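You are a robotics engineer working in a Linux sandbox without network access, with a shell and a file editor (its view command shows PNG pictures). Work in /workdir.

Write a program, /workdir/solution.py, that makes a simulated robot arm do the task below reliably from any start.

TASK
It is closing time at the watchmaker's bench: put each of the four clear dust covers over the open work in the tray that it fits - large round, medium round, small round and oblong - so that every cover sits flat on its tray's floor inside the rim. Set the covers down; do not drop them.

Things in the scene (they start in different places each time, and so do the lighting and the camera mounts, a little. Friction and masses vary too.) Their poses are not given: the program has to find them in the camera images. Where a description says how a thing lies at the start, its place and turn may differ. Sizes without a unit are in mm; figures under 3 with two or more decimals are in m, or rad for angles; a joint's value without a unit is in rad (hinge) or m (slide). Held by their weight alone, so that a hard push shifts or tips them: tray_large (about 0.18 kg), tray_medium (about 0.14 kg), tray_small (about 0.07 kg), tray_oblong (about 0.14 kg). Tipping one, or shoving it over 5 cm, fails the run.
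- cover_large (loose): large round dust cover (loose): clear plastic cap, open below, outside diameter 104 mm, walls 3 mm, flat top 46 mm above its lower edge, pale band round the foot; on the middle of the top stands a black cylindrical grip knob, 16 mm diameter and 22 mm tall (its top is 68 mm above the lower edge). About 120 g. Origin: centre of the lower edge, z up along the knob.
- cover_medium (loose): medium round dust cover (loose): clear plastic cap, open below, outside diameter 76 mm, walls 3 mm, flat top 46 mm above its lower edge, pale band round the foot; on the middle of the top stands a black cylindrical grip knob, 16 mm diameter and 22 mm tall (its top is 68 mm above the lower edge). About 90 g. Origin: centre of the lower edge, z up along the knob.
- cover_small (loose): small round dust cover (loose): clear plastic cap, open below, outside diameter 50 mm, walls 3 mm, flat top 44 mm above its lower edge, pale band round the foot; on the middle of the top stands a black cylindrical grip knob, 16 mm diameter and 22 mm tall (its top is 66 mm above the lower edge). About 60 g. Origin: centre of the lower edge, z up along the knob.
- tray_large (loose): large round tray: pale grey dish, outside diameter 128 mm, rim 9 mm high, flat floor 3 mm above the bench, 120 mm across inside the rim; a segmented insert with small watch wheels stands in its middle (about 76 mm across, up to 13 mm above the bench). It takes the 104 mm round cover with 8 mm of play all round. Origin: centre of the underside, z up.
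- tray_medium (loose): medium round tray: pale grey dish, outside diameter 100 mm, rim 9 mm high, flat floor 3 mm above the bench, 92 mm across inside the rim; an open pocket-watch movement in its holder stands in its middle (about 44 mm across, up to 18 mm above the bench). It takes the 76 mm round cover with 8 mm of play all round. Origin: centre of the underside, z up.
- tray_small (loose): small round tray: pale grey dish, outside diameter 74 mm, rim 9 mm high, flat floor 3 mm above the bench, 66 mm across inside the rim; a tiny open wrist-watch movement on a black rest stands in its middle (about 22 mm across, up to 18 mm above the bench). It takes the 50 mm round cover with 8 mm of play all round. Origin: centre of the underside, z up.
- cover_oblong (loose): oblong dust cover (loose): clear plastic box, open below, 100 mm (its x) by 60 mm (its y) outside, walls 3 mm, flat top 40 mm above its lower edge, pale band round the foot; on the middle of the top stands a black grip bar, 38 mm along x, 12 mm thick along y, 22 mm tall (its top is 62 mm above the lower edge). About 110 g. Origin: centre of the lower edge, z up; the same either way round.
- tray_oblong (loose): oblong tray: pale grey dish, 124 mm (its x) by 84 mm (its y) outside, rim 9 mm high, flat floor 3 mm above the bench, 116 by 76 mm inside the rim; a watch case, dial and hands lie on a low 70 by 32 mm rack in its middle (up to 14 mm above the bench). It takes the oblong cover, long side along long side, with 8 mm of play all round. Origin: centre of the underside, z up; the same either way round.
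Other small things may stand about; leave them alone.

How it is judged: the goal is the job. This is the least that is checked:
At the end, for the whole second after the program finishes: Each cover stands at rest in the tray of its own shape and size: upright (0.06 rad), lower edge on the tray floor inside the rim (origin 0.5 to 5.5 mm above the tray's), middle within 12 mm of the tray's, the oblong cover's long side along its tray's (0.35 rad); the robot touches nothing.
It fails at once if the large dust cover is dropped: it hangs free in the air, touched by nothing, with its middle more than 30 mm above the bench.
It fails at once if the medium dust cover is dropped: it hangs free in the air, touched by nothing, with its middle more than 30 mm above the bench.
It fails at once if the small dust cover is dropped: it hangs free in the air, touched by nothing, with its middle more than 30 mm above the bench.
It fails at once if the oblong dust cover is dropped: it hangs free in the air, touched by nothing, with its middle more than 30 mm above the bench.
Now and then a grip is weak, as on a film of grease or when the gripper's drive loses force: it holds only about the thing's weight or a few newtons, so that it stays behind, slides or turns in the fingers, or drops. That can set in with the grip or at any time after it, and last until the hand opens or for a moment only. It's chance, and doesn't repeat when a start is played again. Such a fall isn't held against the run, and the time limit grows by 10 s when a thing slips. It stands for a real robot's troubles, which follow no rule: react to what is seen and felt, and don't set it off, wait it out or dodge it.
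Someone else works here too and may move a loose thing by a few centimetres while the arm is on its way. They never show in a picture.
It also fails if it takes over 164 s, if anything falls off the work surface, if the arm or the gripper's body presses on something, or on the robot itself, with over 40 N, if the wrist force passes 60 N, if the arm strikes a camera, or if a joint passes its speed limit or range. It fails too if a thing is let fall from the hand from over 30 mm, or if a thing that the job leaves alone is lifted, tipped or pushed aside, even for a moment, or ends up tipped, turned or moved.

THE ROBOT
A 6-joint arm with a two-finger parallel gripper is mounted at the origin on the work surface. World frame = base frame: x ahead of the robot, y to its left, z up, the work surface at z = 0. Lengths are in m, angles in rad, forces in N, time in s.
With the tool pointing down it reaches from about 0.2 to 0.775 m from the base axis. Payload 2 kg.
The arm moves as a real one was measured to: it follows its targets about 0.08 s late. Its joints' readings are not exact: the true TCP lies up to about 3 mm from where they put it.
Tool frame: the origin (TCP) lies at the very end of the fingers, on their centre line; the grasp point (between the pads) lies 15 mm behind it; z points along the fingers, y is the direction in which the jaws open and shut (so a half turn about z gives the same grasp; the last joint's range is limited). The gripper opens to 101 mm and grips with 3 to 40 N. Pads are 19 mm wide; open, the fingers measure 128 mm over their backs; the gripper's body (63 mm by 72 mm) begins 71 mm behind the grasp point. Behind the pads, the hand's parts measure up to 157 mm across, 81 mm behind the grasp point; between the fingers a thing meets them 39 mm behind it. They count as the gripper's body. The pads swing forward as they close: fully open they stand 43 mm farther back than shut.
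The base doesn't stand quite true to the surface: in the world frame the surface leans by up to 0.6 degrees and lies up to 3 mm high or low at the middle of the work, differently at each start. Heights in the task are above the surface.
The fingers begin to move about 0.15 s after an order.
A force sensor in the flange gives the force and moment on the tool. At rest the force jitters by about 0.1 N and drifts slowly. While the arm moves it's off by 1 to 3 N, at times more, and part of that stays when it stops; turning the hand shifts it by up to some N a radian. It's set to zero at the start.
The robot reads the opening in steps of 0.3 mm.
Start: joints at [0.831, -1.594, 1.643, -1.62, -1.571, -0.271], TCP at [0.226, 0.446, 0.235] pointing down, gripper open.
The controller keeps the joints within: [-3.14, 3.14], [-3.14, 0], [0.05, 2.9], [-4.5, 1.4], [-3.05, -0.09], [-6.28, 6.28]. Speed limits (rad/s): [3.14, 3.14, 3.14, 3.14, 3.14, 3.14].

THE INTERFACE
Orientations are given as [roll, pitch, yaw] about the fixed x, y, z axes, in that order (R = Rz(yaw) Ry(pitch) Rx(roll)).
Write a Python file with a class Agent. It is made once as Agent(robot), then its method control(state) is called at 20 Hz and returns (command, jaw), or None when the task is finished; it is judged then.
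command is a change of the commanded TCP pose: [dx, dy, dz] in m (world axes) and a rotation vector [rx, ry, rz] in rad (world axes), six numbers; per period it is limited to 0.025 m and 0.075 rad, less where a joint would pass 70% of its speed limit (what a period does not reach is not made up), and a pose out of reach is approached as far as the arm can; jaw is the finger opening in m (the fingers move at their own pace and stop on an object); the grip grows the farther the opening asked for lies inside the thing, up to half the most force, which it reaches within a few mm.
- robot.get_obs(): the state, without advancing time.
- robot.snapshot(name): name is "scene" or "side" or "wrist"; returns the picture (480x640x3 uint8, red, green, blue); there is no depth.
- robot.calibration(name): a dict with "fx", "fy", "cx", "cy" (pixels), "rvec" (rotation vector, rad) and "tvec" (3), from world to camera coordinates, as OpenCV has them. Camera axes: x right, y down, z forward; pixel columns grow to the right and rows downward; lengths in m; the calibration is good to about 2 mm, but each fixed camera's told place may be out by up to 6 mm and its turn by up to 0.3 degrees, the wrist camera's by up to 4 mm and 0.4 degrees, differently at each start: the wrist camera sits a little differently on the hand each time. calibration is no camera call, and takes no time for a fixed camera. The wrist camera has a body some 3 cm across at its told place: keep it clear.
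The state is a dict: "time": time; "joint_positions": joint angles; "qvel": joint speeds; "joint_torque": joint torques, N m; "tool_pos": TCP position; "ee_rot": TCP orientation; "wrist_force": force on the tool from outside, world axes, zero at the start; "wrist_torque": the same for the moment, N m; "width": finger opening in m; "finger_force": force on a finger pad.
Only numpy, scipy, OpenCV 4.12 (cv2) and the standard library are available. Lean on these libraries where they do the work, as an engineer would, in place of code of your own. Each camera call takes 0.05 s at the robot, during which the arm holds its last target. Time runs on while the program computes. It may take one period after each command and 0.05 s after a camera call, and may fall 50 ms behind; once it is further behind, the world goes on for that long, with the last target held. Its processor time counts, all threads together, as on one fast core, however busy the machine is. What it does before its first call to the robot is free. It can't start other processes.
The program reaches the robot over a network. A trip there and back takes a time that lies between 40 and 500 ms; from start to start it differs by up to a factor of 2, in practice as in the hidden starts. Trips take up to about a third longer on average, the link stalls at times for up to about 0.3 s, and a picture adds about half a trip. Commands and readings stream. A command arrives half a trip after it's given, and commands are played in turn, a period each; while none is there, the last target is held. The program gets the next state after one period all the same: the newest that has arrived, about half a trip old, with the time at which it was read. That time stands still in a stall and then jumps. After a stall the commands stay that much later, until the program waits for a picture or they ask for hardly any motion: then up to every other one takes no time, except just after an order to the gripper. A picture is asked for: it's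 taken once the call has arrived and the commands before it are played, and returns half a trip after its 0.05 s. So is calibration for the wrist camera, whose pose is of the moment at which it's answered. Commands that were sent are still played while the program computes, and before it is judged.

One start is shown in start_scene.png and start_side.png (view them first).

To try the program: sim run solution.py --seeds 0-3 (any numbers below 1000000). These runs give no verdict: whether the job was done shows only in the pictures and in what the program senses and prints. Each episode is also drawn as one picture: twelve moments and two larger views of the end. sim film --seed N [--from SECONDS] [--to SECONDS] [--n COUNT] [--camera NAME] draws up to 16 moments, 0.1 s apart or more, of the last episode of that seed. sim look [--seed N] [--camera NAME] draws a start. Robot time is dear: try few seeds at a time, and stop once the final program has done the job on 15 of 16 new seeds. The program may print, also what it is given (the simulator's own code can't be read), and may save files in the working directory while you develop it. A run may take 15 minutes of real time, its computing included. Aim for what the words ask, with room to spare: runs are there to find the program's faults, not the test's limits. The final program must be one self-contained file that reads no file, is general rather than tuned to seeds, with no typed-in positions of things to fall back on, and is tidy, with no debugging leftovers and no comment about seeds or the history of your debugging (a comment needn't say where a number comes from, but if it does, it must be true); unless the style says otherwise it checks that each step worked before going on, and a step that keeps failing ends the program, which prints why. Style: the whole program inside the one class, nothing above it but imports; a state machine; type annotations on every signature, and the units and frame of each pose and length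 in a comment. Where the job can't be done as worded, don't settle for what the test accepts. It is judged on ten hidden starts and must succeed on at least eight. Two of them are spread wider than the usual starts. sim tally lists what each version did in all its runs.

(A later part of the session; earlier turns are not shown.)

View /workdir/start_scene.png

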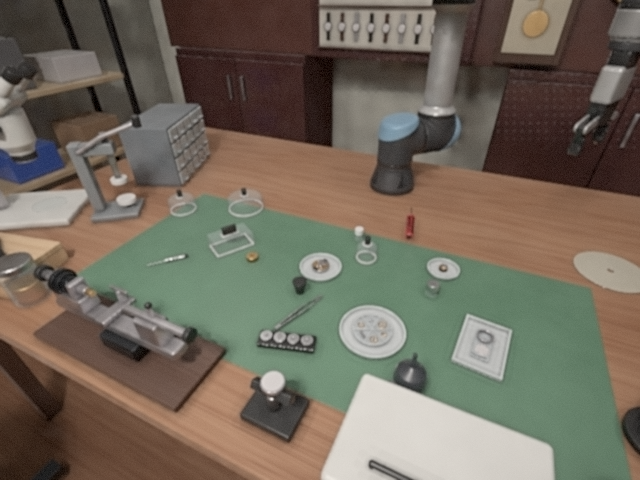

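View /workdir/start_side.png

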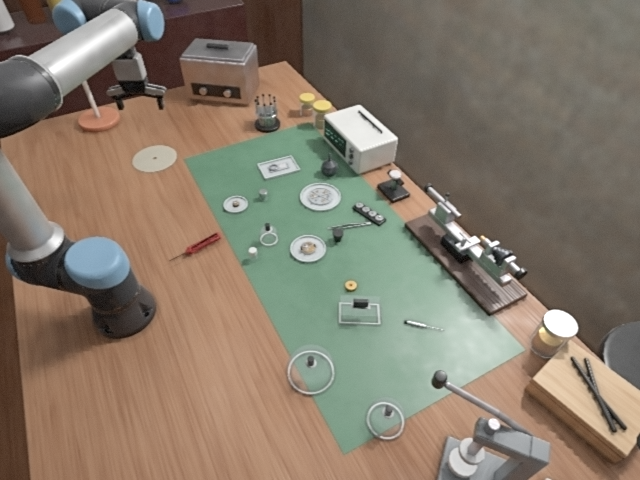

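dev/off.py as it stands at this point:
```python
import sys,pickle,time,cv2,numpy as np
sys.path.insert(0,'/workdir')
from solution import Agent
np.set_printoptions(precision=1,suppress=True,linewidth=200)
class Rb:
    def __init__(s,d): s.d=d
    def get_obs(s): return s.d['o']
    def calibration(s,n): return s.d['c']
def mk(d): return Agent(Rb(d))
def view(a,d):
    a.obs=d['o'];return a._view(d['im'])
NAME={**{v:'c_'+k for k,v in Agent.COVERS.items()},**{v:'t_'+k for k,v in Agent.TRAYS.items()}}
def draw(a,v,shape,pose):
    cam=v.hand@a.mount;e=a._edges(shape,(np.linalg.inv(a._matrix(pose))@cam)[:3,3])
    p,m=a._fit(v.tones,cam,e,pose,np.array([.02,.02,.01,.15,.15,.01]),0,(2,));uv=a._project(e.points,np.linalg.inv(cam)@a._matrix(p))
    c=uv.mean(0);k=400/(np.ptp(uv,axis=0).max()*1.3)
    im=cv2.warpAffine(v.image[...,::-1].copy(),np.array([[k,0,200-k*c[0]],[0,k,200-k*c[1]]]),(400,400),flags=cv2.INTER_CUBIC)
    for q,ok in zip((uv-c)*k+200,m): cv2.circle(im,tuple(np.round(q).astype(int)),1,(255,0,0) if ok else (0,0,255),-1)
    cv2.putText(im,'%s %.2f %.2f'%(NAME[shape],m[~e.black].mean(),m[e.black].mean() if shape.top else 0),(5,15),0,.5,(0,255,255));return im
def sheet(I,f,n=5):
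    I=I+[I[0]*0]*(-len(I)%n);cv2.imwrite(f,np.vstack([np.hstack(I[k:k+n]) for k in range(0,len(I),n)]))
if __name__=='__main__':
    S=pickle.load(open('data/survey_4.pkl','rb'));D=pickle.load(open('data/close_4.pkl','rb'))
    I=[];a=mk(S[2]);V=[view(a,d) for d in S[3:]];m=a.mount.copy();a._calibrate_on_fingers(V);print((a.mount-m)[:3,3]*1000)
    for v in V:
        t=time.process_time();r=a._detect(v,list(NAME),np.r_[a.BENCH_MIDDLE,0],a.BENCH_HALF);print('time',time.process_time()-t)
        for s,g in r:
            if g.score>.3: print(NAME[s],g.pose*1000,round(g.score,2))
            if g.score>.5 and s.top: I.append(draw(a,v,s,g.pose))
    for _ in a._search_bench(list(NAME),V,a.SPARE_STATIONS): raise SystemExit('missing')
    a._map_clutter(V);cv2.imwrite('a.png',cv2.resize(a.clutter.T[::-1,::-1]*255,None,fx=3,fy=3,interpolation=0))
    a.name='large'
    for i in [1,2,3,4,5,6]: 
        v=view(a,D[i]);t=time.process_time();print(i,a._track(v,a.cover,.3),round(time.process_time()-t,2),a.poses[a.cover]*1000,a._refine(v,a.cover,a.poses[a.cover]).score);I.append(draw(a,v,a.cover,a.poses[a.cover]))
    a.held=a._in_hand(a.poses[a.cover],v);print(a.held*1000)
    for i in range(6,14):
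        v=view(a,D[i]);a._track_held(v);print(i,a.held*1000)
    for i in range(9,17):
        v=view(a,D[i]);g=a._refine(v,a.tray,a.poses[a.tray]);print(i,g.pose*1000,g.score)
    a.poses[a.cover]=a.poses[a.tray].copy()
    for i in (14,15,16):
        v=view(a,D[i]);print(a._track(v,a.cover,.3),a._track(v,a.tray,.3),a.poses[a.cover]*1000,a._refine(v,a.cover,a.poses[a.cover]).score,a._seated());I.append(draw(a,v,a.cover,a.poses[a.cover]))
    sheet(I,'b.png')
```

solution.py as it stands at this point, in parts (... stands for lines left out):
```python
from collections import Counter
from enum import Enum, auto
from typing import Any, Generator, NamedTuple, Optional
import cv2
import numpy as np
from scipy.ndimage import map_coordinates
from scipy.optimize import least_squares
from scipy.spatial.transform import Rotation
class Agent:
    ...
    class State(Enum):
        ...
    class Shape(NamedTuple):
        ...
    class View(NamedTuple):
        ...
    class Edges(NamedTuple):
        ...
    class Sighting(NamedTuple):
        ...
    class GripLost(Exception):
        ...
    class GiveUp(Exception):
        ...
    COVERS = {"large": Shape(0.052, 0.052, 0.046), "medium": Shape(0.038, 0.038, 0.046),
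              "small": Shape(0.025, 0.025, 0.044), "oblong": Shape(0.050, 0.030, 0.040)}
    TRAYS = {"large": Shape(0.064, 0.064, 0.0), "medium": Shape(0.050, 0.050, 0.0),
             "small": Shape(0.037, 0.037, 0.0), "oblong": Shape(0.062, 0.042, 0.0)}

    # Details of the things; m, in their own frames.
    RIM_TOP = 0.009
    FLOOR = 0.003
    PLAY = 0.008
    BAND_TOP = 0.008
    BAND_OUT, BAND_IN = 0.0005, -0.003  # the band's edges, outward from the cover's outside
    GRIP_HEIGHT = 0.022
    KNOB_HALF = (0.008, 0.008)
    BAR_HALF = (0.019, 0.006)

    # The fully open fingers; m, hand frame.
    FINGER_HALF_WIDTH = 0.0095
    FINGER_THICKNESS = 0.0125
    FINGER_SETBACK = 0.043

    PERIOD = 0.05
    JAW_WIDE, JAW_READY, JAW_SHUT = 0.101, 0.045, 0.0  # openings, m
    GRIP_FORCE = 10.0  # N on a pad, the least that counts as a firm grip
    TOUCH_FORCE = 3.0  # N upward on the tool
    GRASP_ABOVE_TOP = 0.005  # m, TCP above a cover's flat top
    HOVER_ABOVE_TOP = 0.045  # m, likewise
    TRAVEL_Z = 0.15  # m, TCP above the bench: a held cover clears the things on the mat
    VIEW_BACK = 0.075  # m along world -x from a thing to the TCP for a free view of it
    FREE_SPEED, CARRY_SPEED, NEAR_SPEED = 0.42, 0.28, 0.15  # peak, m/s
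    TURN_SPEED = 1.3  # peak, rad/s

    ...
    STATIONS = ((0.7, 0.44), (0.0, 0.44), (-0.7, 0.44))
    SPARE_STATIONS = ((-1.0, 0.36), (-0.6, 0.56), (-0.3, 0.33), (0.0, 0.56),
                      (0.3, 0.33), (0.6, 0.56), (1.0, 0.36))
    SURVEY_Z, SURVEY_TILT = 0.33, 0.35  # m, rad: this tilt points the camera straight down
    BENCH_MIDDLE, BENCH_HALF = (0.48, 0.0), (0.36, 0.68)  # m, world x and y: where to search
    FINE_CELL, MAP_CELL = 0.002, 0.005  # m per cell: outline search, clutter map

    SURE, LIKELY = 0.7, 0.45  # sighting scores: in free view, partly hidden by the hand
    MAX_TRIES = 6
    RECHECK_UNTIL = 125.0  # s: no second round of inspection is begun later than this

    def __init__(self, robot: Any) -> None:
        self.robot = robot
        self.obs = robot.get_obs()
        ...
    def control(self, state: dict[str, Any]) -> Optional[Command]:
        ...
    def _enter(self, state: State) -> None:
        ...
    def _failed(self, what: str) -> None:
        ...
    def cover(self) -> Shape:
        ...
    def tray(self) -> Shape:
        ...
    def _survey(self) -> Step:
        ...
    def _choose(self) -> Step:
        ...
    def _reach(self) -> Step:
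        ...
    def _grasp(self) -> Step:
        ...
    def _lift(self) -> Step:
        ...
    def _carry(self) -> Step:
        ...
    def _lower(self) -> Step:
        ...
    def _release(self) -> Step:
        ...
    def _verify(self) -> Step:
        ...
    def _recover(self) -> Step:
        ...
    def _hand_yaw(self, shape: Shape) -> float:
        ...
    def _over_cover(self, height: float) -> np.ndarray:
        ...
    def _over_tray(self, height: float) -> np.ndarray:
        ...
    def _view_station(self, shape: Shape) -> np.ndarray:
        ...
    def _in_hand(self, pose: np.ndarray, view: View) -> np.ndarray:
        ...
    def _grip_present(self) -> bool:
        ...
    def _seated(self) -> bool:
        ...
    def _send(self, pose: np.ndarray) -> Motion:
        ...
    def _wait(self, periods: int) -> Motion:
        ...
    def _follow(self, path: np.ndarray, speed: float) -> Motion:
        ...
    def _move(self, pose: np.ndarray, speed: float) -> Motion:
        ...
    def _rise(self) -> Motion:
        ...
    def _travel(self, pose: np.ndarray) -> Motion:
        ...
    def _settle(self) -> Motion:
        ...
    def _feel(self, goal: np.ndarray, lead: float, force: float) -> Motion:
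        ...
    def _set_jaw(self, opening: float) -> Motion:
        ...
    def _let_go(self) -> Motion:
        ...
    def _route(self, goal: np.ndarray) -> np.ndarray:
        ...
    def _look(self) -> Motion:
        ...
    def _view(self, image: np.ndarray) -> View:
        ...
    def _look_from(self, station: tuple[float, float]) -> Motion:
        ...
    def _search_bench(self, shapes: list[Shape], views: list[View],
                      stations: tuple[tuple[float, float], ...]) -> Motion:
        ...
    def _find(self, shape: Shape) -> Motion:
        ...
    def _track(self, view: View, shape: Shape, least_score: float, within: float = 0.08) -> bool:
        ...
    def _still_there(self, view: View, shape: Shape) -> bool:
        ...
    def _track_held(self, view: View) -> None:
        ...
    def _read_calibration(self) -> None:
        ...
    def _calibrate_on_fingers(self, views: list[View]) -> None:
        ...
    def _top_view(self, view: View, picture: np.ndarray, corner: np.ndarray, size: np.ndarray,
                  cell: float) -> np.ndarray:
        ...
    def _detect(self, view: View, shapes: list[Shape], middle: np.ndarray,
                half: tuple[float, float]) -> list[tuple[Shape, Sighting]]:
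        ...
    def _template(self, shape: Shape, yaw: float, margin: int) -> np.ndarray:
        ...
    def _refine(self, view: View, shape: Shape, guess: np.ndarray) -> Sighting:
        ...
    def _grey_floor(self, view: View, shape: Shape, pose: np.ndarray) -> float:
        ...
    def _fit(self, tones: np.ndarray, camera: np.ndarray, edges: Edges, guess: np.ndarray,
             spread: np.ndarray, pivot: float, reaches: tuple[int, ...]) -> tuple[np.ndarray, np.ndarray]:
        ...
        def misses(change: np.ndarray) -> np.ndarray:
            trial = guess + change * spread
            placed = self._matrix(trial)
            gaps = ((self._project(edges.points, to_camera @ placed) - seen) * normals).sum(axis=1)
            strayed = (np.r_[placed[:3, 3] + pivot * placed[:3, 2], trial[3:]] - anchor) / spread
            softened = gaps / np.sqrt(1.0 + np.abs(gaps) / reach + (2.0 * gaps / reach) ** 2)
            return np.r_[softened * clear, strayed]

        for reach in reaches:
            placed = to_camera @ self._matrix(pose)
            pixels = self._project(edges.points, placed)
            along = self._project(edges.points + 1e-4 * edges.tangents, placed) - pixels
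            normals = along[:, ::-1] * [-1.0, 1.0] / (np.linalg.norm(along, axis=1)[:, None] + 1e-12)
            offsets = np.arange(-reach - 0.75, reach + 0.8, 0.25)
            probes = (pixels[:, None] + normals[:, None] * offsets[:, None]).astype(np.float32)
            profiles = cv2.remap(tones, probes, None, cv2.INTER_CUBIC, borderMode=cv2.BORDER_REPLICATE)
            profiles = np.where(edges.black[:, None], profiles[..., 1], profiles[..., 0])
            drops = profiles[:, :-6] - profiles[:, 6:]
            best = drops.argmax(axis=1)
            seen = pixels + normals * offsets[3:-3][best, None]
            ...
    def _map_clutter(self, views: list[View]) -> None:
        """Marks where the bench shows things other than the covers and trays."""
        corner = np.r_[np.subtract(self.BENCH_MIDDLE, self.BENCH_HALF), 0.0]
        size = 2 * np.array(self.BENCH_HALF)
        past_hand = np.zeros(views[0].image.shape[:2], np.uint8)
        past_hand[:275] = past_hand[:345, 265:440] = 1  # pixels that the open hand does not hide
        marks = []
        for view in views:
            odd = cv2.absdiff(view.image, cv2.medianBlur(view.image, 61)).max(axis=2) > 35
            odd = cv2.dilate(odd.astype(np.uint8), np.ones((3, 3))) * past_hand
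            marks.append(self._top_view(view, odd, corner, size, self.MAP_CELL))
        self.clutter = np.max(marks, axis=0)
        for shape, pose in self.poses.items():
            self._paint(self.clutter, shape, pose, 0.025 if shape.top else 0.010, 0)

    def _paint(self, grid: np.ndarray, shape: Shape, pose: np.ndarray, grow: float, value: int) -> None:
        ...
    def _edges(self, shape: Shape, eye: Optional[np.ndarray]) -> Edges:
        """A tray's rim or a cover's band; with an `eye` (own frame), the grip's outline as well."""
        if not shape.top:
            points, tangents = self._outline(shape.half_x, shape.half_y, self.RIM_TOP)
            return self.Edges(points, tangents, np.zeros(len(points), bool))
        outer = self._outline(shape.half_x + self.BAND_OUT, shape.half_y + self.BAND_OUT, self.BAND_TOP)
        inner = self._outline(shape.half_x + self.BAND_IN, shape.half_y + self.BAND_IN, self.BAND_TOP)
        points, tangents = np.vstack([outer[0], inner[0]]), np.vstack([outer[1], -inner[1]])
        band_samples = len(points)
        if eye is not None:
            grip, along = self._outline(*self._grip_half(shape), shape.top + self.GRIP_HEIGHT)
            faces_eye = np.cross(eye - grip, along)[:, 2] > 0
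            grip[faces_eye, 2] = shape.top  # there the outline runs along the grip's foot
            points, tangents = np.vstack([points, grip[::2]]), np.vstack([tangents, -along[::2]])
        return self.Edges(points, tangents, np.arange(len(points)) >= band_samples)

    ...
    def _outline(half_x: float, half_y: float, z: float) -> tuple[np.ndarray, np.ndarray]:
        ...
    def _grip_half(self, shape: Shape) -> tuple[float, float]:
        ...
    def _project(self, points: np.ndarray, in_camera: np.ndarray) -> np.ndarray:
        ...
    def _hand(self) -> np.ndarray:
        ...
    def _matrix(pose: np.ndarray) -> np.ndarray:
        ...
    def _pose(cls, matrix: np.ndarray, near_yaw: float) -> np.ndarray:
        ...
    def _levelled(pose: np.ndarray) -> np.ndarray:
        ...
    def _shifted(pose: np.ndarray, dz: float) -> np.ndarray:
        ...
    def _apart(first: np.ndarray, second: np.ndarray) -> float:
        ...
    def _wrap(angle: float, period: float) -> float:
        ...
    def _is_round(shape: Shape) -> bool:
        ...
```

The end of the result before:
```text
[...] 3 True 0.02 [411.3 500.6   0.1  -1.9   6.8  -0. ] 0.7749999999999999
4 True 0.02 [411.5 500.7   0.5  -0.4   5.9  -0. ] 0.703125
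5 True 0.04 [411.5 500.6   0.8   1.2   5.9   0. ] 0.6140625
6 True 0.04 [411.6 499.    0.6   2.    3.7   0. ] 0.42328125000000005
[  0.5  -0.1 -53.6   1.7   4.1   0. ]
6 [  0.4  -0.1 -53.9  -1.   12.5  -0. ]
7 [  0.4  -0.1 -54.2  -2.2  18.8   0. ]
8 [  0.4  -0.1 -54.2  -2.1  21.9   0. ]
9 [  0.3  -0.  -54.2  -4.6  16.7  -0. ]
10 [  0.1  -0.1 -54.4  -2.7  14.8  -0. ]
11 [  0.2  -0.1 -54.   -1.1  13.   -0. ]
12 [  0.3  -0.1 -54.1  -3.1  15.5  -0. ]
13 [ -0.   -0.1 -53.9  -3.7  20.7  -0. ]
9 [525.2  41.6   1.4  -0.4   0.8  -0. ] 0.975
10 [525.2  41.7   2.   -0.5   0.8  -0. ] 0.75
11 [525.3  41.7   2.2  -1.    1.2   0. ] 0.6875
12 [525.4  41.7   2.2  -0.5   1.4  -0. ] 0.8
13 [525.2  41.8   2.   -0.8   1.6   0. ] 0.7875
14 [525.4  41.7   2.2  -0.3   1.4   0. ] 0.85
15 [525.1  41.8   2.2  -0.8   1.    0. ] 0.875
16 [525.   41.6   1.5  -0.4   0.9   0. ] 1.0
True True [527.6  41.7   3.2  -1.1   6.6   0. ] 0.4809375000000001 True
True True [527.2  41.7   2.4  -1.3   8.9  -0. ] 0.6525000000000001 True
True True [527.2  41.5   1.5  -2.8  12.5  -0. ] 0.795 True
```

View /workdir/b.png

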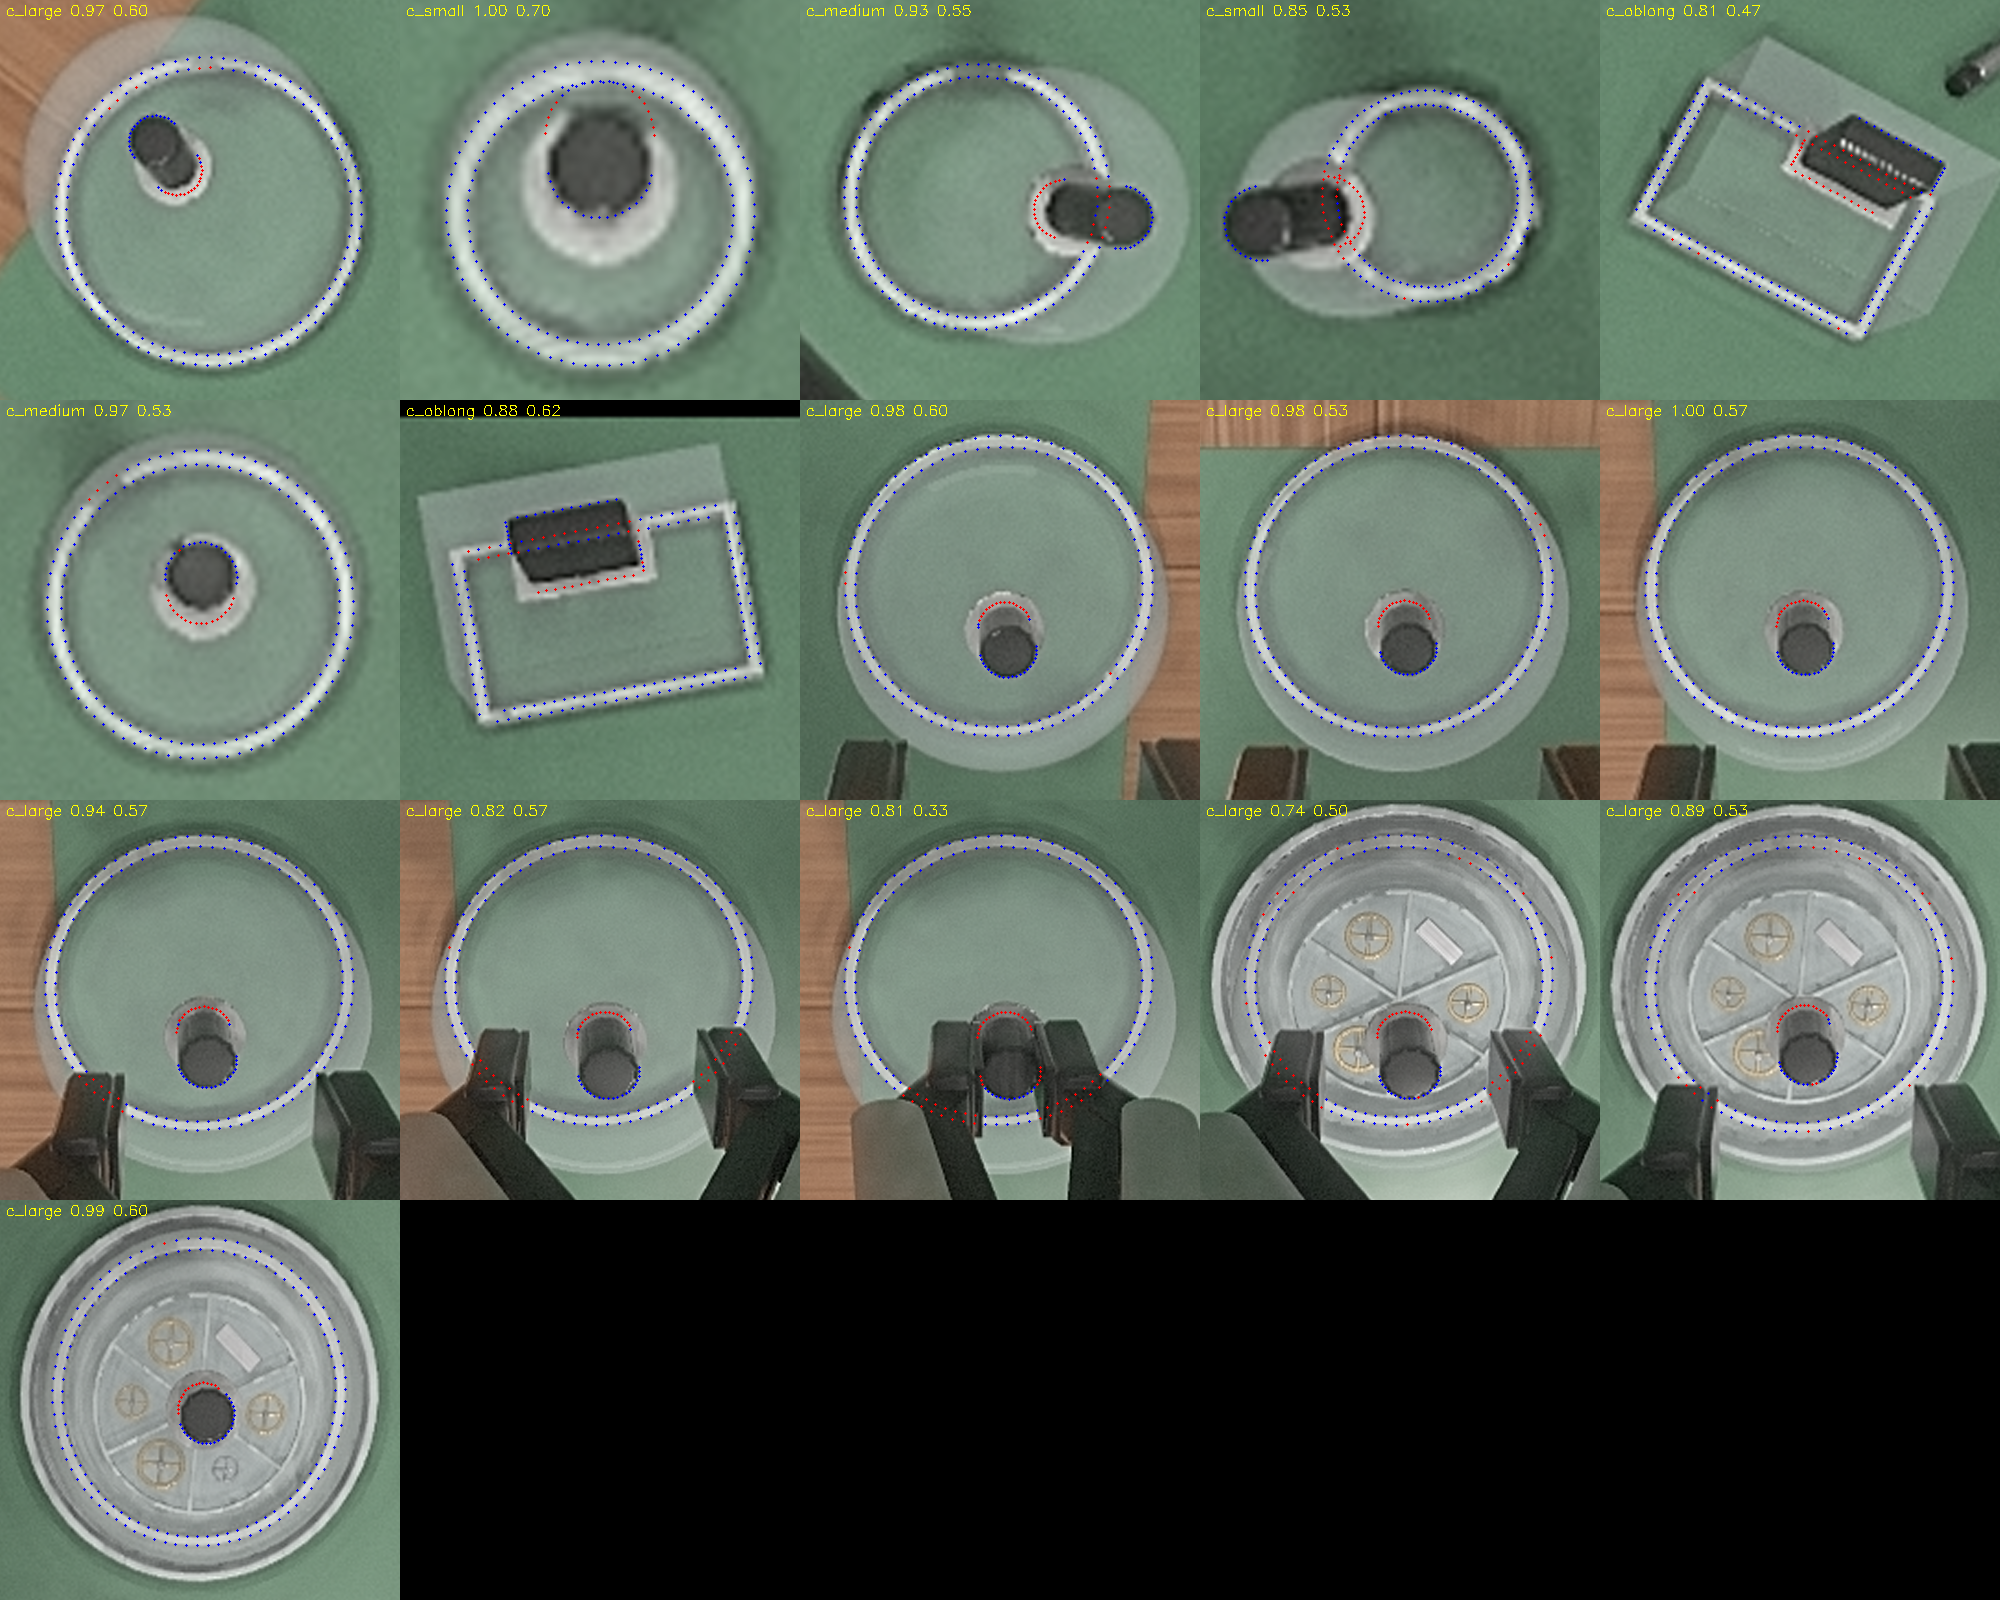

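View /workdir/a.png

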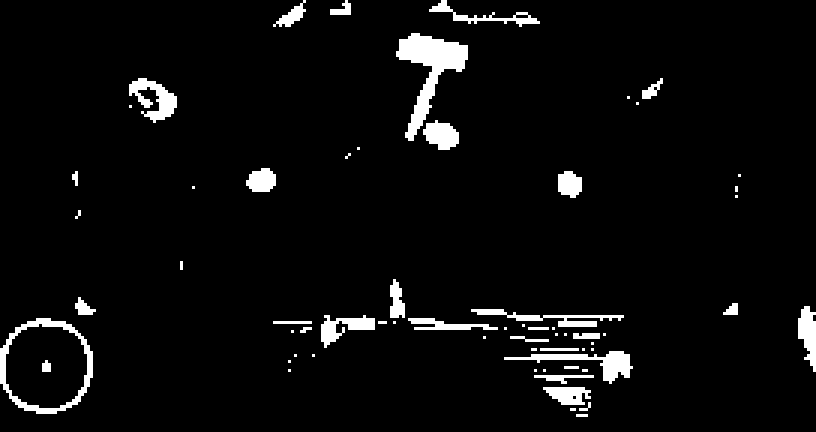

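```bash
cd /workdir; python3 - <<'E'
s=open('solution.py').read()
s=s.replace("    GRIP_HEIGHT = 0.022\n","    GRIP_HEIGHT = 0.022\n    COLLAR = 0.004  # height of the pale collar round the grip's foot\n")
s=s.replace("grip[faces_eye, 2] = shape.top  # there the outline runs along the grip's foot","grip[faces_eye, 2] = shape.top + self.COLLAR  # there the outline runs along its foot")
s=s.replace("seen = pixels + normals * offsets[3:-3][best, None]","seen = pixels + normals * (offsets[3:-3][best, None] - self.BLOOM)")
s=s.replace("    SURE, LIKELY","    BLOOM = 0.3  # pixels by which the paler side of an edge spreads in the picture\n    SURE, LIKELY")
s=s.replace("""            odd = cv2.absdiff(view.image, cv2.medianBlur(view.image, 61)).max(axis=2) > 35
            odd = cv2.dilate(odd.astype(np.uint8), np.ones((3, 3))) * past_hand
""","""            odd = cv2.absdiff(cv2.blur(view.image, (5, 5)), cv2.medianBlur(view.image, 81)).max(axis=2) > 35
            odd = cv2.morphologyEx(odd.astype(np.uint8), cv2.MORPH_OPEN, np.ones((4, 4))) * past_hand
""")
open('solution.py','w').write(s)
E
cat > dev/tune.py <<'E'
from off import *
S=pickle.load(open('data/survey_4.pkl','rb'));D=pickle.load(open('data/close_4.pkl','rb'))
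for b,o,i,col in [(0.3,.0005,-.003,.003),(0.3,.0003,-.0028,.004),(0.45,.0002,-.0027,.005),(0.6,0,-.0025,.006)]:
    Agent.BLOOM=b;Agent.BAND_OUT=o;Agent.BAND_IN=i;Agent.COLLAR=col
    a=mk(S[2]);V=[view(a,d) for d in S[3:]];m=a.mount.copy();a._calibrate_on_fingers(V);print(b,o,i,col,(a.mount-m)[:3,3]*1000)
    for sh,p,ds in [(a.COVERS['large'],[.4115,.5005],[S[3],D[3],D[4],D[5]]),(a.COVERS['large'],[.527,.0417],D[14:]),(a.TRAYS['large'],[.525,.0417],[S[4],D[9],D[14],D[16]]),(a.COVERS['small'],[.3995,.322],[S[3],S[4],D[1],D[3]]),(a.TRAYS['small'],[.501,.312],[S[3],S[4],D[1],D[3]])]:
        G=[a._refine(view(a,d),sh,np.r_[p,0,0,0,0]) for d in ds];print('  ',NAME[sh],np.array([g.pose[2]*1e3 for g in G]),[round(g.score,2) for g in G])
E
python3 dev/tune.py
```

```text
0.3 0.0005 -0.003 0.003 [ 0.6 -0.4  1.7]
   c_large [-0.4  0.4  0.9  1.2] [0.98, 0.98, 0.88, 0.74]
   c_large [3.7 3.  1.3] [0.61, 0.76, 0.75]
   t_large [-2.1  0.5  1.8  0.5] [1.0, 0.97, 0.85, 1.0]
   c_small [-4.9 -2.8 -0.5 -1.1] [0.7, 0.84, 0.81, 0.88]
   t_small [-1.9 -0.8  2.   1.1] [1.0, 1.0, 1.0, 1.0]
0.3 0.0003 -0.0028 0.004 [ 0.6 -0.4  1.7]
   c_large [-0.6  0.4  0.8  1. ] [0.98, 1.0, 0.94, 0.82]
   c_large [3.4 2.8 1.7] [0.69, 0.88, 0.89]
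   t_large [-2.1  0.5  1.8  0.5] [1.0, 0.97, 0.85, 1.0]
   c_small [-5.3 -2.1 -0.1 -0.6] [0.73, 0.85, 0.82, 0.88]
   t_small [-1.9 -0.8  2.   1.1] [1.0, 1.0, 1.0, 1.0]
0.45 0.0002 -0.0027 0.005 [ 0.6 -0.4  1.8]
   c_large [-0.5  0.5  0.9  1.2] [0.97, 1.0, 0.91, 0.7]
   c_large [3.4 2.9 1.9] [0.58, 0.88, 0.92]
   t_large [-3.3 -0.   1.6  0.2] [1.0, 0.97, 0.85, 1.0]
   c_small [-6.5 -1.4  0.2 -0.3] [0.93, 0.85, 0.79, 0.79]
   t_small [-4.9 -3.4  1.   0.3] [1.0, 1.0, 1.0, 1.0]
0.6 0 -0.0025 0.006 [ 0.5 -0.3  1.7]
   c_large [-0.1  0.6  0.9  1.1] [0.91, 0.95, 0.82, 0.72]
   c_large [2.6 2.5 1.9] [0.52, 0.63, 0.99]
   t_large [-5.3 -0.6  1.1 -0.5] [1.0, 0.97, 0.85, 1.0]
   c_small [-6.1 -1.3  0.4 -0.2] [1.0, 0.74, 0.7, 0.75]
   t_small [-7.5 -6.2 -0.6 -0.8] [1.0, 1.0, 1.0, 1.0]
```

```bash
cd /workdir; sed -i 's/BAND_OUT, BAND_IN = 0.0005, -0.003 /BAND_OUT, BAND_IN = 0.0003, -0.0028 /; s/GRASP_ABOVE_TOP = 0.005/GRASP_ABOVE_TOP = 0.006/' solution.py
cat > dev/dbg_tail.py <<'E'


import pickle, os, time, uuid
np.set_printoptions(precision=1, suppress=True, linewidth=200)
_Base = Agent
class Agent(_Base):
    def __init__(s, robot):
        s.tag = uuid.uuid4().hex[:6]; print('TAG', s.tag)
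        s.f = open(f'/workdir/data/run_{s.tag}.pkl', 'wb'); s.log = []
        super().__init__(robot); s.lastff = 0
        s.N = {**{v:'c_'+k for k,v in s.COVERS.items()}, **{v:'t_'+k for k,v in s.TRAYS.items()}}
    def p(s, *a): s.log.append(' '.join(map(str, a))); open(f'/workdir/data/log_{s.tag}.txt', 'a').write('%6.1f ' % s.obs['time'] + s.log[-1] + '\n')
    def control(s, st):
        if s.holding and abs(st['finger_force'] - s.lastff) > 4: s.p('  ff', round(st['finger_force'], 1), 'w', st['width'], st['tool_pos']*1e3)
        s.lastff = st['finger_force']
        return super().control(st)
    def _enter(s, st): s.p(st.name, s.name); super()._enter(st)
    def _failed(s, w): s.p('!!', w); super()._failed(w)
    def _view(s, im):
        v = super()._view(im)
        pickle.dump(dict(im=im, o=s.obs, mount=s.mount, K=s.intrinsics, state=s.state.name, name=s.name, held=s.held, poses={s.N[k]: p for k, p in s.poses.items()}), s.f); s.f.flush()
        return v
    def _calibrate_on_fingers(s, v):
        m = s.mount.copy(); super()._calibrate_on_fingers(v); s.p('mount', (s.mount-m)[:3,3]*1e3)
    def _map_clutter(s, v):
        super()._map_clutter(v)
        for k, p in s.poses.items(): s.p('  ', s.N[k], p*1e3)
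    def _refine(s, v, sh, g):
        r = super()._refine(v, sh, g); s.sc = getattr(s, 'sc', []) + [r.score]; return r
    def _track(s, v, sh, *a, **k):
        s.sc = []; old = s.poses[sh]; r = super()._track(v, sh, *a, **k); s.p('  track', s.N[sh], r, s.poses[sh]*1e3, 'd', (s.poses[sh]-old)[:3]*1e3, '%.2f' % max(s.sc)); return r
    def _still_there(s, v, sh):
        r = super()._still_there(v, sh); s.p('  still', r, '%.2f' % s.sc[-1]); return r
    def _track_held(s, v):
        o = s.held; super()._track_held(v); s.p('  held', o*1e3, '->', s.held*1e3)
    def _feel(s, goal, lead, force):
        r = yield from super()._feel(goal, lead, force)
        if r: s.p('  touch at', round((s.obs['tool_pos'][2]-s._over_tray(0)[2])*1e3, 1))
        return r
    def _seated(s):
        r = super()._seated(); s.p('  SEATED', r, (s.poses[s.cover]-s.poses[s.tray])*1e3); return r
E
cat > dev/run.sh <<'E'
cd /workdir; cat solution.py dev/dbg_tail.py > dev/dbg.py; sim run dev/dbg.py --seeds $1 | tee dev/last.txt
if [ -n "$2" ]; then for t in $(grep -o 'TAG .*' dev/last.txt | cut -c5-); do echo == $t; cat data/log_$t.txt; done; fi
E
time bash dev/run.sh 1-2 v
```

```text
seed 1: ran (108.3 s, 3.16 s of it while the program computed)
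  peaks (forces smoothed over 0.04 s; joint_speed as a share of its limit): {'wrist_N': 14.58, 'joint_speed': 0.5}
  printed:
    TAG 318c16
    77.1 s, small: cover slides in the fingers
    All four covers were seen seated in their trays.
seed 2: stopped at 164.01 s: out of time (164.01 s, 3.02 s of it while the program computed)
  peaks (forces smoothed over 0.04 s; joint_speed as a share of its limit): {'wrist_N': 12.8, 'joint_speed': 0.42}; upsets: ['cover_large was moved 19 mm at 20.9 s']
  printed:
    TAG 699a6f
    31.6 s, large: cover has moved
    97.9 s, small: cover is not seated
    116.7 s, small: cover is not seated
    135.3 s, small: cover is not seated
    154.6 s, small: cover is not seated
seed 1 drawn, picture: /workdir/pics/film_8_1.png
seed 2 drawn, picture: /workdir/pics/film_8_2.png
2 run
== 318c16
   5.2 mount [ 2.5 -2.9 -2. ]
   5.2    t_large [368.2 285.8  -3.    0.    0.    0. ]
   5.2    t_small [524.8   5.3  -4.5  -0.2   0.2  -0. ]
   5.2    t_oblong [512.6 147.4  -3.1   0.6  -0.2  -9.1]
   5.2    t_medium [ 638.9 -195.7   -5.6   -0.2   -0.5    0. ]
   5.2    c_large [ 437.8 -435.    -2.9    9.3   13.4   -0. ]
   5.2    c_oblong [ 402.2  472.8   -5.2  -16.9   27.  2240.3]
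   5.2    c_medium [426.5 -74.8  -4.4   7.7  15.3   0. ]
   5.2    c_small [ 493.1 -176.1   -6.3   16.4   18.5    0. ]
   5.2 CHOOSE large
   5.2 REACH large
  10.7   track c_large True [ 437.9 -435.8   -1.1    0.6    8.8    0. ] d [ 0.1 -0.9  1.8] 0.93
  10.7 GRASP large
  13.6   track c_large True [ 438.  -435.9   -0.9    2.6    7.9    0. ] d [ 0.1 -0.1  0.2] 0.82
  14.3 LIFT large
  15.3   held [ -0.3  -0.1 -51.8   2.6   7.9   0. ] -> [ -0.5   0.2 -52.5   2.4  18.7  -0. ]
  16.4 CARRY large
  20.1   held [ -0.5   0.2 -52.5   2.4  18.7  -0. ] -> [ -0.6   0.2 -52.6  -4.7  16.7  -0. ]
  20.1   track t_large True [368.7 285.7  -1.2   0.    0.   -0. ] d [ 0.5 -0.   1.7] 0.97
  20.1 LOWER large
  22.5   still True 0.69
  26.0   touch at -1.0
  26.6   still True 0.80
  26.6 RELEASE large
  27.9 VERIFY large
  29.7   track t_large True [368.7 285.8  -1.4   0.    0.1  -0. ] d [-0.   0.  -0.1] 1.00
  29.7   track c_large True [369.  285.6  -0.4   3.3   8.6  -0. ] d [ 0.  -0.2 -1.2] 0.99
  29.7   SEATED True [ 0.3 -0.1  1.   3.3  8.6 -0. ]
  29.7 CHOOSE large
  29.7 REACH oblong
  32.3   track c_oblong True [ 402.5  473.4   -2.9    3.2    4.5 2238.8] d [0.3 0.6 2.3] 0.85
  32.3 GRASP oblong
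  35.1   track c_oblong True [ 402.4  473.3   -2.7    3.     7.  2241.5] d [-0.1 -0.   0.2] 0.71
  35.8 LIFT oblong
  36.8   held [ -0.3  -0.2 -45.8  -3.7   6.7   2.6] -> [ -0.7  -0.4 -45.8  -4.6  30.8   2.9]
  37.9 CARRY oblong
  40.5   held [ -0.7  -0.4 -45.8  -4.6  30.8   2.9] -> [  4.7  -0.1 -47.7  -7.3  -1.9   3.9]
  40.5   track t_oblong True [513.3 148.2  -1.8   0.4   0.3 -10.2] d [0.7 0.8 1.4] 0.97
  40.5 LOWER oblong
  42.9   still True 0.79
  47.1   touch at -3.9
  47.7   still True 0.74
  47.7 RELEASE oblong
  49.0 VERIFY oblong
  50.9   track t_oblong True [513.2 148.3  -1.5   0.4   0.5  -9.7] d [-0.1  0.1  0.2] 1.00
  50.9   track c_oblong True [508.7 148.3  -2.1   2.8  12.9 -13.8] d [-4.8  0.1  0.6] 0.85
  50.9   SEATED True [-4.5  0.  -0.5  2.4 12.3 -4. ]
  50.9 CHOOSE oblong
  50.9 REACH medium
  53.6   track c_medium True [427.  -75.3  -2.6  -0.1   6.1  -0. ] d [ 0.5 -0.5  1.8] 0.96
  53.6 GRASP medium
  56.7   track c_medium True [427.2 -75.3  -2.4   1.5   4.3   0. ] d [ 0.1 -0.   0.2] 0.81
  57.3 LIFT medium
  58.3   held [ -0.2  -0.  -51.8   1.5   4.3   0. ] -> [ -0.4   0.1 -52.4   1.7  19.8  -0. ]
  59.4 CARRY medium
  61.1   held [ -0.4   0.1 -52.4   1.7  19.8  -0. ] -> [ -0.5   0.2 -52.7  -0.2  25.5   0. ]
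  61.1   track t_medium True [ 638.9 -195.    -3.     0.     0.1    0. ] d [0.  0.7 2.6] 1.00
  61.1 LOWER medium
  63.5   still True 0.72
  67.0   touch at -0.6
  67.4   still True 0.82
  67.4 RELEASE medium
  68.6 VERIFY medium
  70.4   track t_medium True [ 638.9 -195.1   -3.     0.     0.    -0. ] d [-0.  -0.   0.1] 1.00
  70.4   track c_medium True [ 638.9 -195.4   -2.7    1.    11.8    0. ] d [-0.1 -0.2 -2.2] 0.96
  70.4   SEATED True [ 0.1 -0.3  0.2  1.  11.8  0. ]
  70.4 CHOOSE medium
  70.4 REACH small
  72.5   track c_small True [ 493.6 -175.8   -3.6    1.     5.    -0. ] d [0.5 0.3 2.7] 0.81
  72.5 GRASP small
  75.5   track c_small True [ 493.7 -175.8   -3.3    2.     1.4   -0. ] d [ 0.2 -0.   0.2] 0.79
  76.1 LIFT small
  76.2   ff 10.0 w 0.015336 [ 493.9 -175.9   46.5]
  77.1   held [ -0.1   0.  -49.8   2.    1.4   0. ] -> [ -0.2   0.1 -50.3   0.7  -1.1  -0. ]
  77.1 !! cover slides in the fingers
  79.0 RECOVER small
  82.1   track c_small True [ 493.5 -175.8   -5.8    3.    10.5    0. ] d [-0.2  0.1 -2.5] 0.93
  82.1 REACH small
  84.3   track c_small True [ 493.6 -175.7   -3.6    2.1    3.5   -0. ] d [0.  0.1 2.2] 0.82
  84.3 GRASP small
  87.3   track c_small True [ 493.7 -175.8   -3.3    2.     2.6    0. ] d [ 0.1 -0.1  0.3] 0.79
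  87.9 LIFT small
  88.9   held [ -0.   -0.  -49.7   2.    2.6   0. ] -> [ -0.2   0.1 -50.4   2.7   8.1   0. ]
  90.0 CARRY small
  91.8   held [ -0.2   0.1 -50.4   2.7   8.1   0. ] -> [ -0.2   0.2 -50.3   4.6   6.5   0. ]
  91.8   track t_small True [524.9   7.6  -2.4   0.    0.    0. ] d [0.1 2.3 2.2] 1.00
  91.8 LOWER small
  94.0   still True 0.75
  97.9   touch at -1.8
  98.3   still True 0.74
  98.3 RELEASE small
  99.6 VERIFY small
 101.4   track t_small True [524.9   7.6  -2.3   0.    0.   -0. ] d [-0.  -0.   0.1] 1.00
 101.4   track c_small True [525.1   7.2  -4.    1.2  12.6  -0. ] d [-0.1 -0.3 -2.9] 0.99
 101.4   SEATED True [ 0.2 -0.4 -1.7  1.2 12.5 -0. ]
 101.4 CHOOSE small
 101.4 VERIFY oblong
 102.9   track t_oblong True [513.2 148.3  -1.5   0.2   0.4 -10.2] d [ 0.  -0.   0.1] 1.00
 102.9   track c_oblong True [508.8 148.3  -1.9   2.5  11.8 -12.8] d [ 0.1 -0.   0.2] 0.88
 102.9   SEATED True [-4.4  0.  -0.4  2.3 11.3 -2.7]
 102.9 CHOOSE oblong
 102.9 VERIFY large
 104.5   track t_large True [368.7 285.8  -1.4  -0.    0.   -0. ] d [ 0.  0. -0.] 1.00
 104.5   track c_large True [369.  285.7  -0.4   2.   10.1  -0. ] d [0. 0. 0.] 0.98
 104.5   SEATED True [ 0.3 -0.1  1.   2.  10.   0. ]
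 104.5 CHOOSE large
 104.5 VERIFY medium
 106.9   track t_medium True [ 638.9 -195.    -2.9    0.     0.    -0. ] d [-0.  0.  0.] 1.00
 106.9   track c_medium True [ 638.9 -195.4   -2.7    0.6   11.7    0. ] d [0. 0. 0.] 0.97
 106.9   SEATED True [ 0.1 -0.3  0.2  0.6 11.7  0. ]
 106.9 CHOOSE medium
 106.9 DONE medium
== 699a6f
   5.2 mount [ 3.8  1.3 -1.8]
   5.2    c_large [495.7 200.7  -2.1   9.4  -1.9   0. ]
   5.2    t_medium [557.9  62.6  -2.2  -0.5   0.1   0. ]
   5.2    t_large [ 526.2 -325.1   -4.    -1.6    0.3   -0. ]
   5.2    t_small [ 573.7 -171.3   -3.1   -0.5    0.    -0. ]
   5.2    t_oblong [ 328.6 -376.7   -6.    -0.1   -0.1   -6.3]
   5.2    c_oblong [624.5 260.7  -2.3   9.9  -1.1 492.2]
   5.2    c_small [431.3 379.1  -5.6   1.4  -2.6  -0. ]
   5.2    c_medium [ 448.1 -516.    -7.4   19.3    2.1   -0. ]
   5.2 CHOOSE large
   5.2 REACH medium
  10.8   track c_medium True [ 448.7 -515.9   -6.9    4.8   -6.4    0. ] d [0.6 0.2 0.5] 0.93
  10.8 GRASP medium
  13.7   track c_medium True [ 448.9 -515.7   -6.6    5.4   -8.4   -0. ] d [0.2 0.1 0.4] 0.79
  14.3 LIFT medium
  15.3   held [  0.5   0.4 -51.6   5.4  -8.4   0. ] -> [  0.1   0.2 -52.7   3.3   8.8   0. ]
  16.4 CARRY medium
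  19.6   held [  0.1   0.2 -52.7   3.3   8.8   0. ] -> [  0.1   0.1 -52.7   0.6  13.9   0. ]
  19.6   track t_medium True [555.6  64.1  -2.5  -0.    0.    0. ] d [-2.3  1.5 -0.3] 1.00
  19.6 LOWER medium
  21.8   still True 0.72
  25.6   touch at -1.5
  26.0   still True 0.84
  26.0 RELEASE medium
  27.4 VERIFY medium
  29.2   track t_medium True [555.6  64.   -2.8   0.    0.   -0. ] d [-0.  -0.1 -0.3] 1.00
  29.2   track c_medium True [556.2  63.4  -2.8   2.8  -3.4   0. ] d [ 0.2 -0.6 -1.9] 0.98
  29.2   SEATED True [ 0.5 -0.6  0.   2.8 -3.4  0. ]
  29.2 CHOOSE medium
  29.2 REACH large
  31.6   track c_large True [511.  192.4  -2.1   6.4  -5.4   0. ] d [15.2 -8.3  0.1] 0.99
  31.6 !! cover has moved
  31.6 REACH large
  34.0   track c_large True [511.  192.3  -2.    5.4  -6.2  -0. ] d [ 0.1 -0.1  0.1] 0.91
  34.0 GRASP large
  36.8   track c_large True [511.1 192.6  -1.8   4.5  -7.5   0. ] d [0.  0.2 0.2] 0.78
  37.4 LIFT large
  38.5   held [  0.4   0.5 -51.8   4.5  -7.5   0. ] -> [  0.2   0.1 -52.4  -0.6   2.7   0. ]
  39.5 CARRY large
  42.9   held [  0.2   0.1 -52.4  -0.6   2.7   0. ] -> [  0.2   0.2 -52.7   1.1   8.2  -0. ]
  42.9   track t_large True [ 525.8 -323.5   -4.8   -0.1   -0.1    0. ] d [-0.4  1.6 -0.8] 0.97
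  42.9 LOWER large
  45.3   still True 0.69
  48.8   touch at -0.9
  49.1   still True 0.81
  49.1 RELEASE large
  50.5 VERIFY large
  52.3   track t_large True [ 525.8 -323.5   -4.7    0.1    0.     0. ] d [-0.1 -0.   0.1] 1.00
  52.3   track c_large True [ 525.7 -324.    -3.6    5.3   -3.1   -0. ] d [-0.3 -0.3 -1. ] 0.99
  52.3   SEATED True [-0.  -0.5  1.1  5.2 -3.1 -0. ]
  52.3 CHOOSE large
  52.3 REACH oblong
  55.6   track c_oblong True [622.2 260.9  -2.4   6.6  -1.2 492.9] d [-2.3  0.2 -0.1] 0.78
  55.6 GRASP oblong
  58.6   track c_oblong True [622.2 261.1  -1.8   7.1  -4.5 490.9] d [-0.   0.2  0.6] 0.50
  59.2 LIFT oblong
  60.2   held [  0.3   0.4 -45.4   4.1  -7.3  -2.1] -> [ -0.2   0.  -46.8   1.7   4.9   4. ]
  61.3 CARRY oblong
  65.2   held [ -0.2   0.  -46.8   1.7   4.9   4. ] -> [  0.6   0.1 -47.4  -1.4   7.9   3.6]
  65.2   track t_oblong True [ 329.2 -376.1   -5.7   -0.     0.1   -6.3] d [0.7 0.6 0.2] 0.97
  65.2 LOWER oblong
  67.6   still True 0.78
  71.6   touch at -3.7
  72.2   still True 0.78
  72.2 RELEASE oblong
  73.5 VERIFY oblong
  75.3   track t_oblong True [ 329.2 -376.    -5.6   -0.1    0.1   -6. ] d [-0.   0.1  0.1] 1.00
  75.3   track c_oblong True [ 329.3 -376.5   -6.3    9.8   -0.3   -8.6] d [ 0.  -0.2  0.1] 0.90
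  75.3   SEATED True [ 0.1 -0.5 -0.7  9.9 -0.3 -2.7]
  75.3 CHOOSE oblong
  75.3 REACH small
  79.2   track c_small True [429.2 379.3  -1.9   7.  -10.9   0. ] d [-2.1  0.2  3.6] 0.78
  79.2 GRASP small
  82.1   track c_small True [429.2 379.5  -1.9   9.3 -16.   -0. ] d [0.  0.2 0. ] 0.73
  82.7 LIFT small
  83.7   held [  0.6   0.6 -50.    9.2 -16.    0. ] -> [  0.8   0.2 -51.3  14.  -47.9   0.1]
  84.8 CARRY small
  87.9   held [  0.8   0.2 -51.3  14.  -47.9   0.1] -> [  0.5   0.4 -51.8  19.3 -43.8   0.1]
  87.9   track t_small True [ 573.2 -170.2   -3.6    0.    -0.    -0. ] d [-0.5  1.  -0.5] 1.00
  87.9 LOWER small
  90.2   still True 0.78
  94.3   touch at -3.5
  94.8   still True 0.74
  94.8 RELEASE small
  96.1 VERIFY small
  97.9   track t_small True [ 573.2 -170.2   -3.7    0.     0.    -0. ] d [-0.   0.  -0.1] 1.00
  97.9   track c_small True [ 573.3 -171.    -6.1    5.7   -3.3    0.1] d [-0.1 -0.7 -2.1] 0.96
  97.9   SEATED False [ 0.1 -0.8 -2.4  5.7 -3.3  0.1]
  97.9 !! cover is not seated
  97.9 REACH small
  99.9   track c_small True [ 573.1 -170.6   -3.     7.2  -12.8   -0. ] d [-0.2  0.4  3.1] 0.74
  99.9 GRASP small
 102.8   track c_small True [ 573.3 -170.5   -2.2    7.2  -14.     0. ] d [0.2 0.1 0.8] 0.72
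 103.4 LIFT small
 104.4   held [  0.9   0.5 -49.2   7.2 -14.    0. ] -> [  0.8   0.3 -50.5   6.4 -28.1  -0. ]
 105.5 CARRY small
 106.8   held [  0.8   0.3 -50.5   6.4 -28.1  -0. ] -> [  0.9   0.2 -50.6   9.2 -35.7  -0. ]
 106.8   track t_small True [ 573.2 -170.2   -3.7    0.     0.    -0. ] d [ 0.  -0.  -0.1] 1.00
 106.8 LOWER small
 109.1   still True 0.78
 113.1   touch at -2.8
 113.5   still True 0.75
 113.5 RELEASE small
 114.8 VERIFY small
 116.7   track t_small True [ 573.1 -170.2   -3.6    0.1    0.    -0. ] d [-0.   0.   0.1] 1.00
 116.7   track c_small True [ 573.2 -170.9   -6.2    6.3   -3.1    0. ] d [-0.2 -0.6 -2.7] 0.96
 116.7   SEATED False [ 0.1 -0.7 -2.5  6.2 -3.1  0. ]
 116.7 !! cover is not seated
 116.7 REACH small
 118.8   track c_small True [ 573.  -170.5   -3.     6.8  -11.9   -0. ] d [-0.2  0.4  3.1] 0.73
 118.8 GRASP small
 121.6   track c_small True [ 573.3 -170.4   -2.3    7.7  -14.5    0. ] d [0.2 0.2 0.7] 0.73
 122.2 LIFT small
 123.2   held [  0.8   0.5 -49.3   7.7 -14.5   0. ] -> [  1.    0.3 -50.2   7.6 -36.8  -0. ]
 124.3 CARRY small
 125.7   held [  1.    0.3 -50.2   7.6 -36.8  -0. ] -> [  1.5   0.4 -51.7  17.2 -98.2   0. ]
 125.7   track t_small True [ 573.2 -170.3   -3.7    0.     0.     0. ] d [ 0.  -0.1 -0. ] 1.00
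 125.7 LOWER small
 127.9   still True 0.74
 131.8   touch at -1.7
 132.3   still True 0.71
 132.3 RELEASE small
 133.5 VERIFY small
 135.3   track t_small True [ 573.2 -170.2   -3.6   -0.     0.     0. ] d [-0.   0.1  0.1] 1.00
 135.3   track c_small True [ 575.3 -170.2   -5.8    7.7   -4.6    0. ] d [ 2.   0.2 -3.5] 0.99
 135.3   SEATED False [ 2.2  0.1 -2.3  7.7 -4.7  0. ]
 135.3 !! cover is not seated
 135.3 REACH small
 137.4   track c_small True [ 575.  -169.9   -3.3    7.3  -12.8    0. ] d [-0.3  0.3  2.6] 0.73
 137.4 GRASP small
 140.3   track c_small True [ 575.3 -169.7   -2.3    6.4  -14.7    0. ] d [0.3 0.1 1. ] 0.70
 140.9 LIFT small
 141.9   held [  0.9   0.5 -49.    6.4 -14.7   0. ] -> [  1.    0.3 -50.1   7.  -34.8  -0. ]
 143.0 CARRY small
 144.3   held [  1.    0.3 -50.1   7.  -34.8  -0. ] -> [  1.    0.3 -50.6  10.3 -46.9  -0. ]
 144.3   track t_small True [ 573.2 -170.2   -3.7    0.1   -0.    -0. ] d [ 0.  -0.  -0.2] 1.00
 144.3 LOWER small
 146.7   still True 0.79
 151.2   touch at -3.0
 151.6   still True 0.74
 151.6 RELEASE small
 152.9 VERIFY small
 154.6   track t_small True [ 573.1 -170.2   -3.6    0.1    0.     0. ] d [-0.   0.   0.2] 1.00
 154.6   track c_small True [ 573.1 -170.9   -6.     5.9   -3.     0. ] d [-0.3 -0.6 -2.4] 0.99
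 154.6   SEATED False [-0.  -0.7 -2.5  5.8 -3.   0. ]
 154.6 !! cover is not seated
 154.6 REACH small
 156.7   track c_small True [ 573.  -170.5   -3.     7.3  -12.6    0. ] d [-0.1  0.4  3.1] 0.74
 156.7 GRASP small
 159.5   track c_small True [ 573.2 -170.4   -2.3    7.1  -14.7    0. ] d [0.2 0.1 0.6] 0.72
 160.2 LIFT small
 161.2   held [  0.8   0.5 -49.4   7.1 -14.7   0. ] -> [  0.9   0.3 -50.5   6.6 -33.6  -0. ]
 162.3 CARRY small
 163.7   held [  0.9   0.3 -50.5   6.6 -33.6  -0. ] -> [  0.8   0.2 -51.1   8.  -42.2  -0. ]
 163.7   track t_small True [ 573.2 -170.3   -3.8    0.    -0.     0. ] d [ 0.1 -0.1 -0.2] 1.00
 163.7 LOWER small

real	3m24.111s
user	0m0.021s
sys	0m0.033s
```

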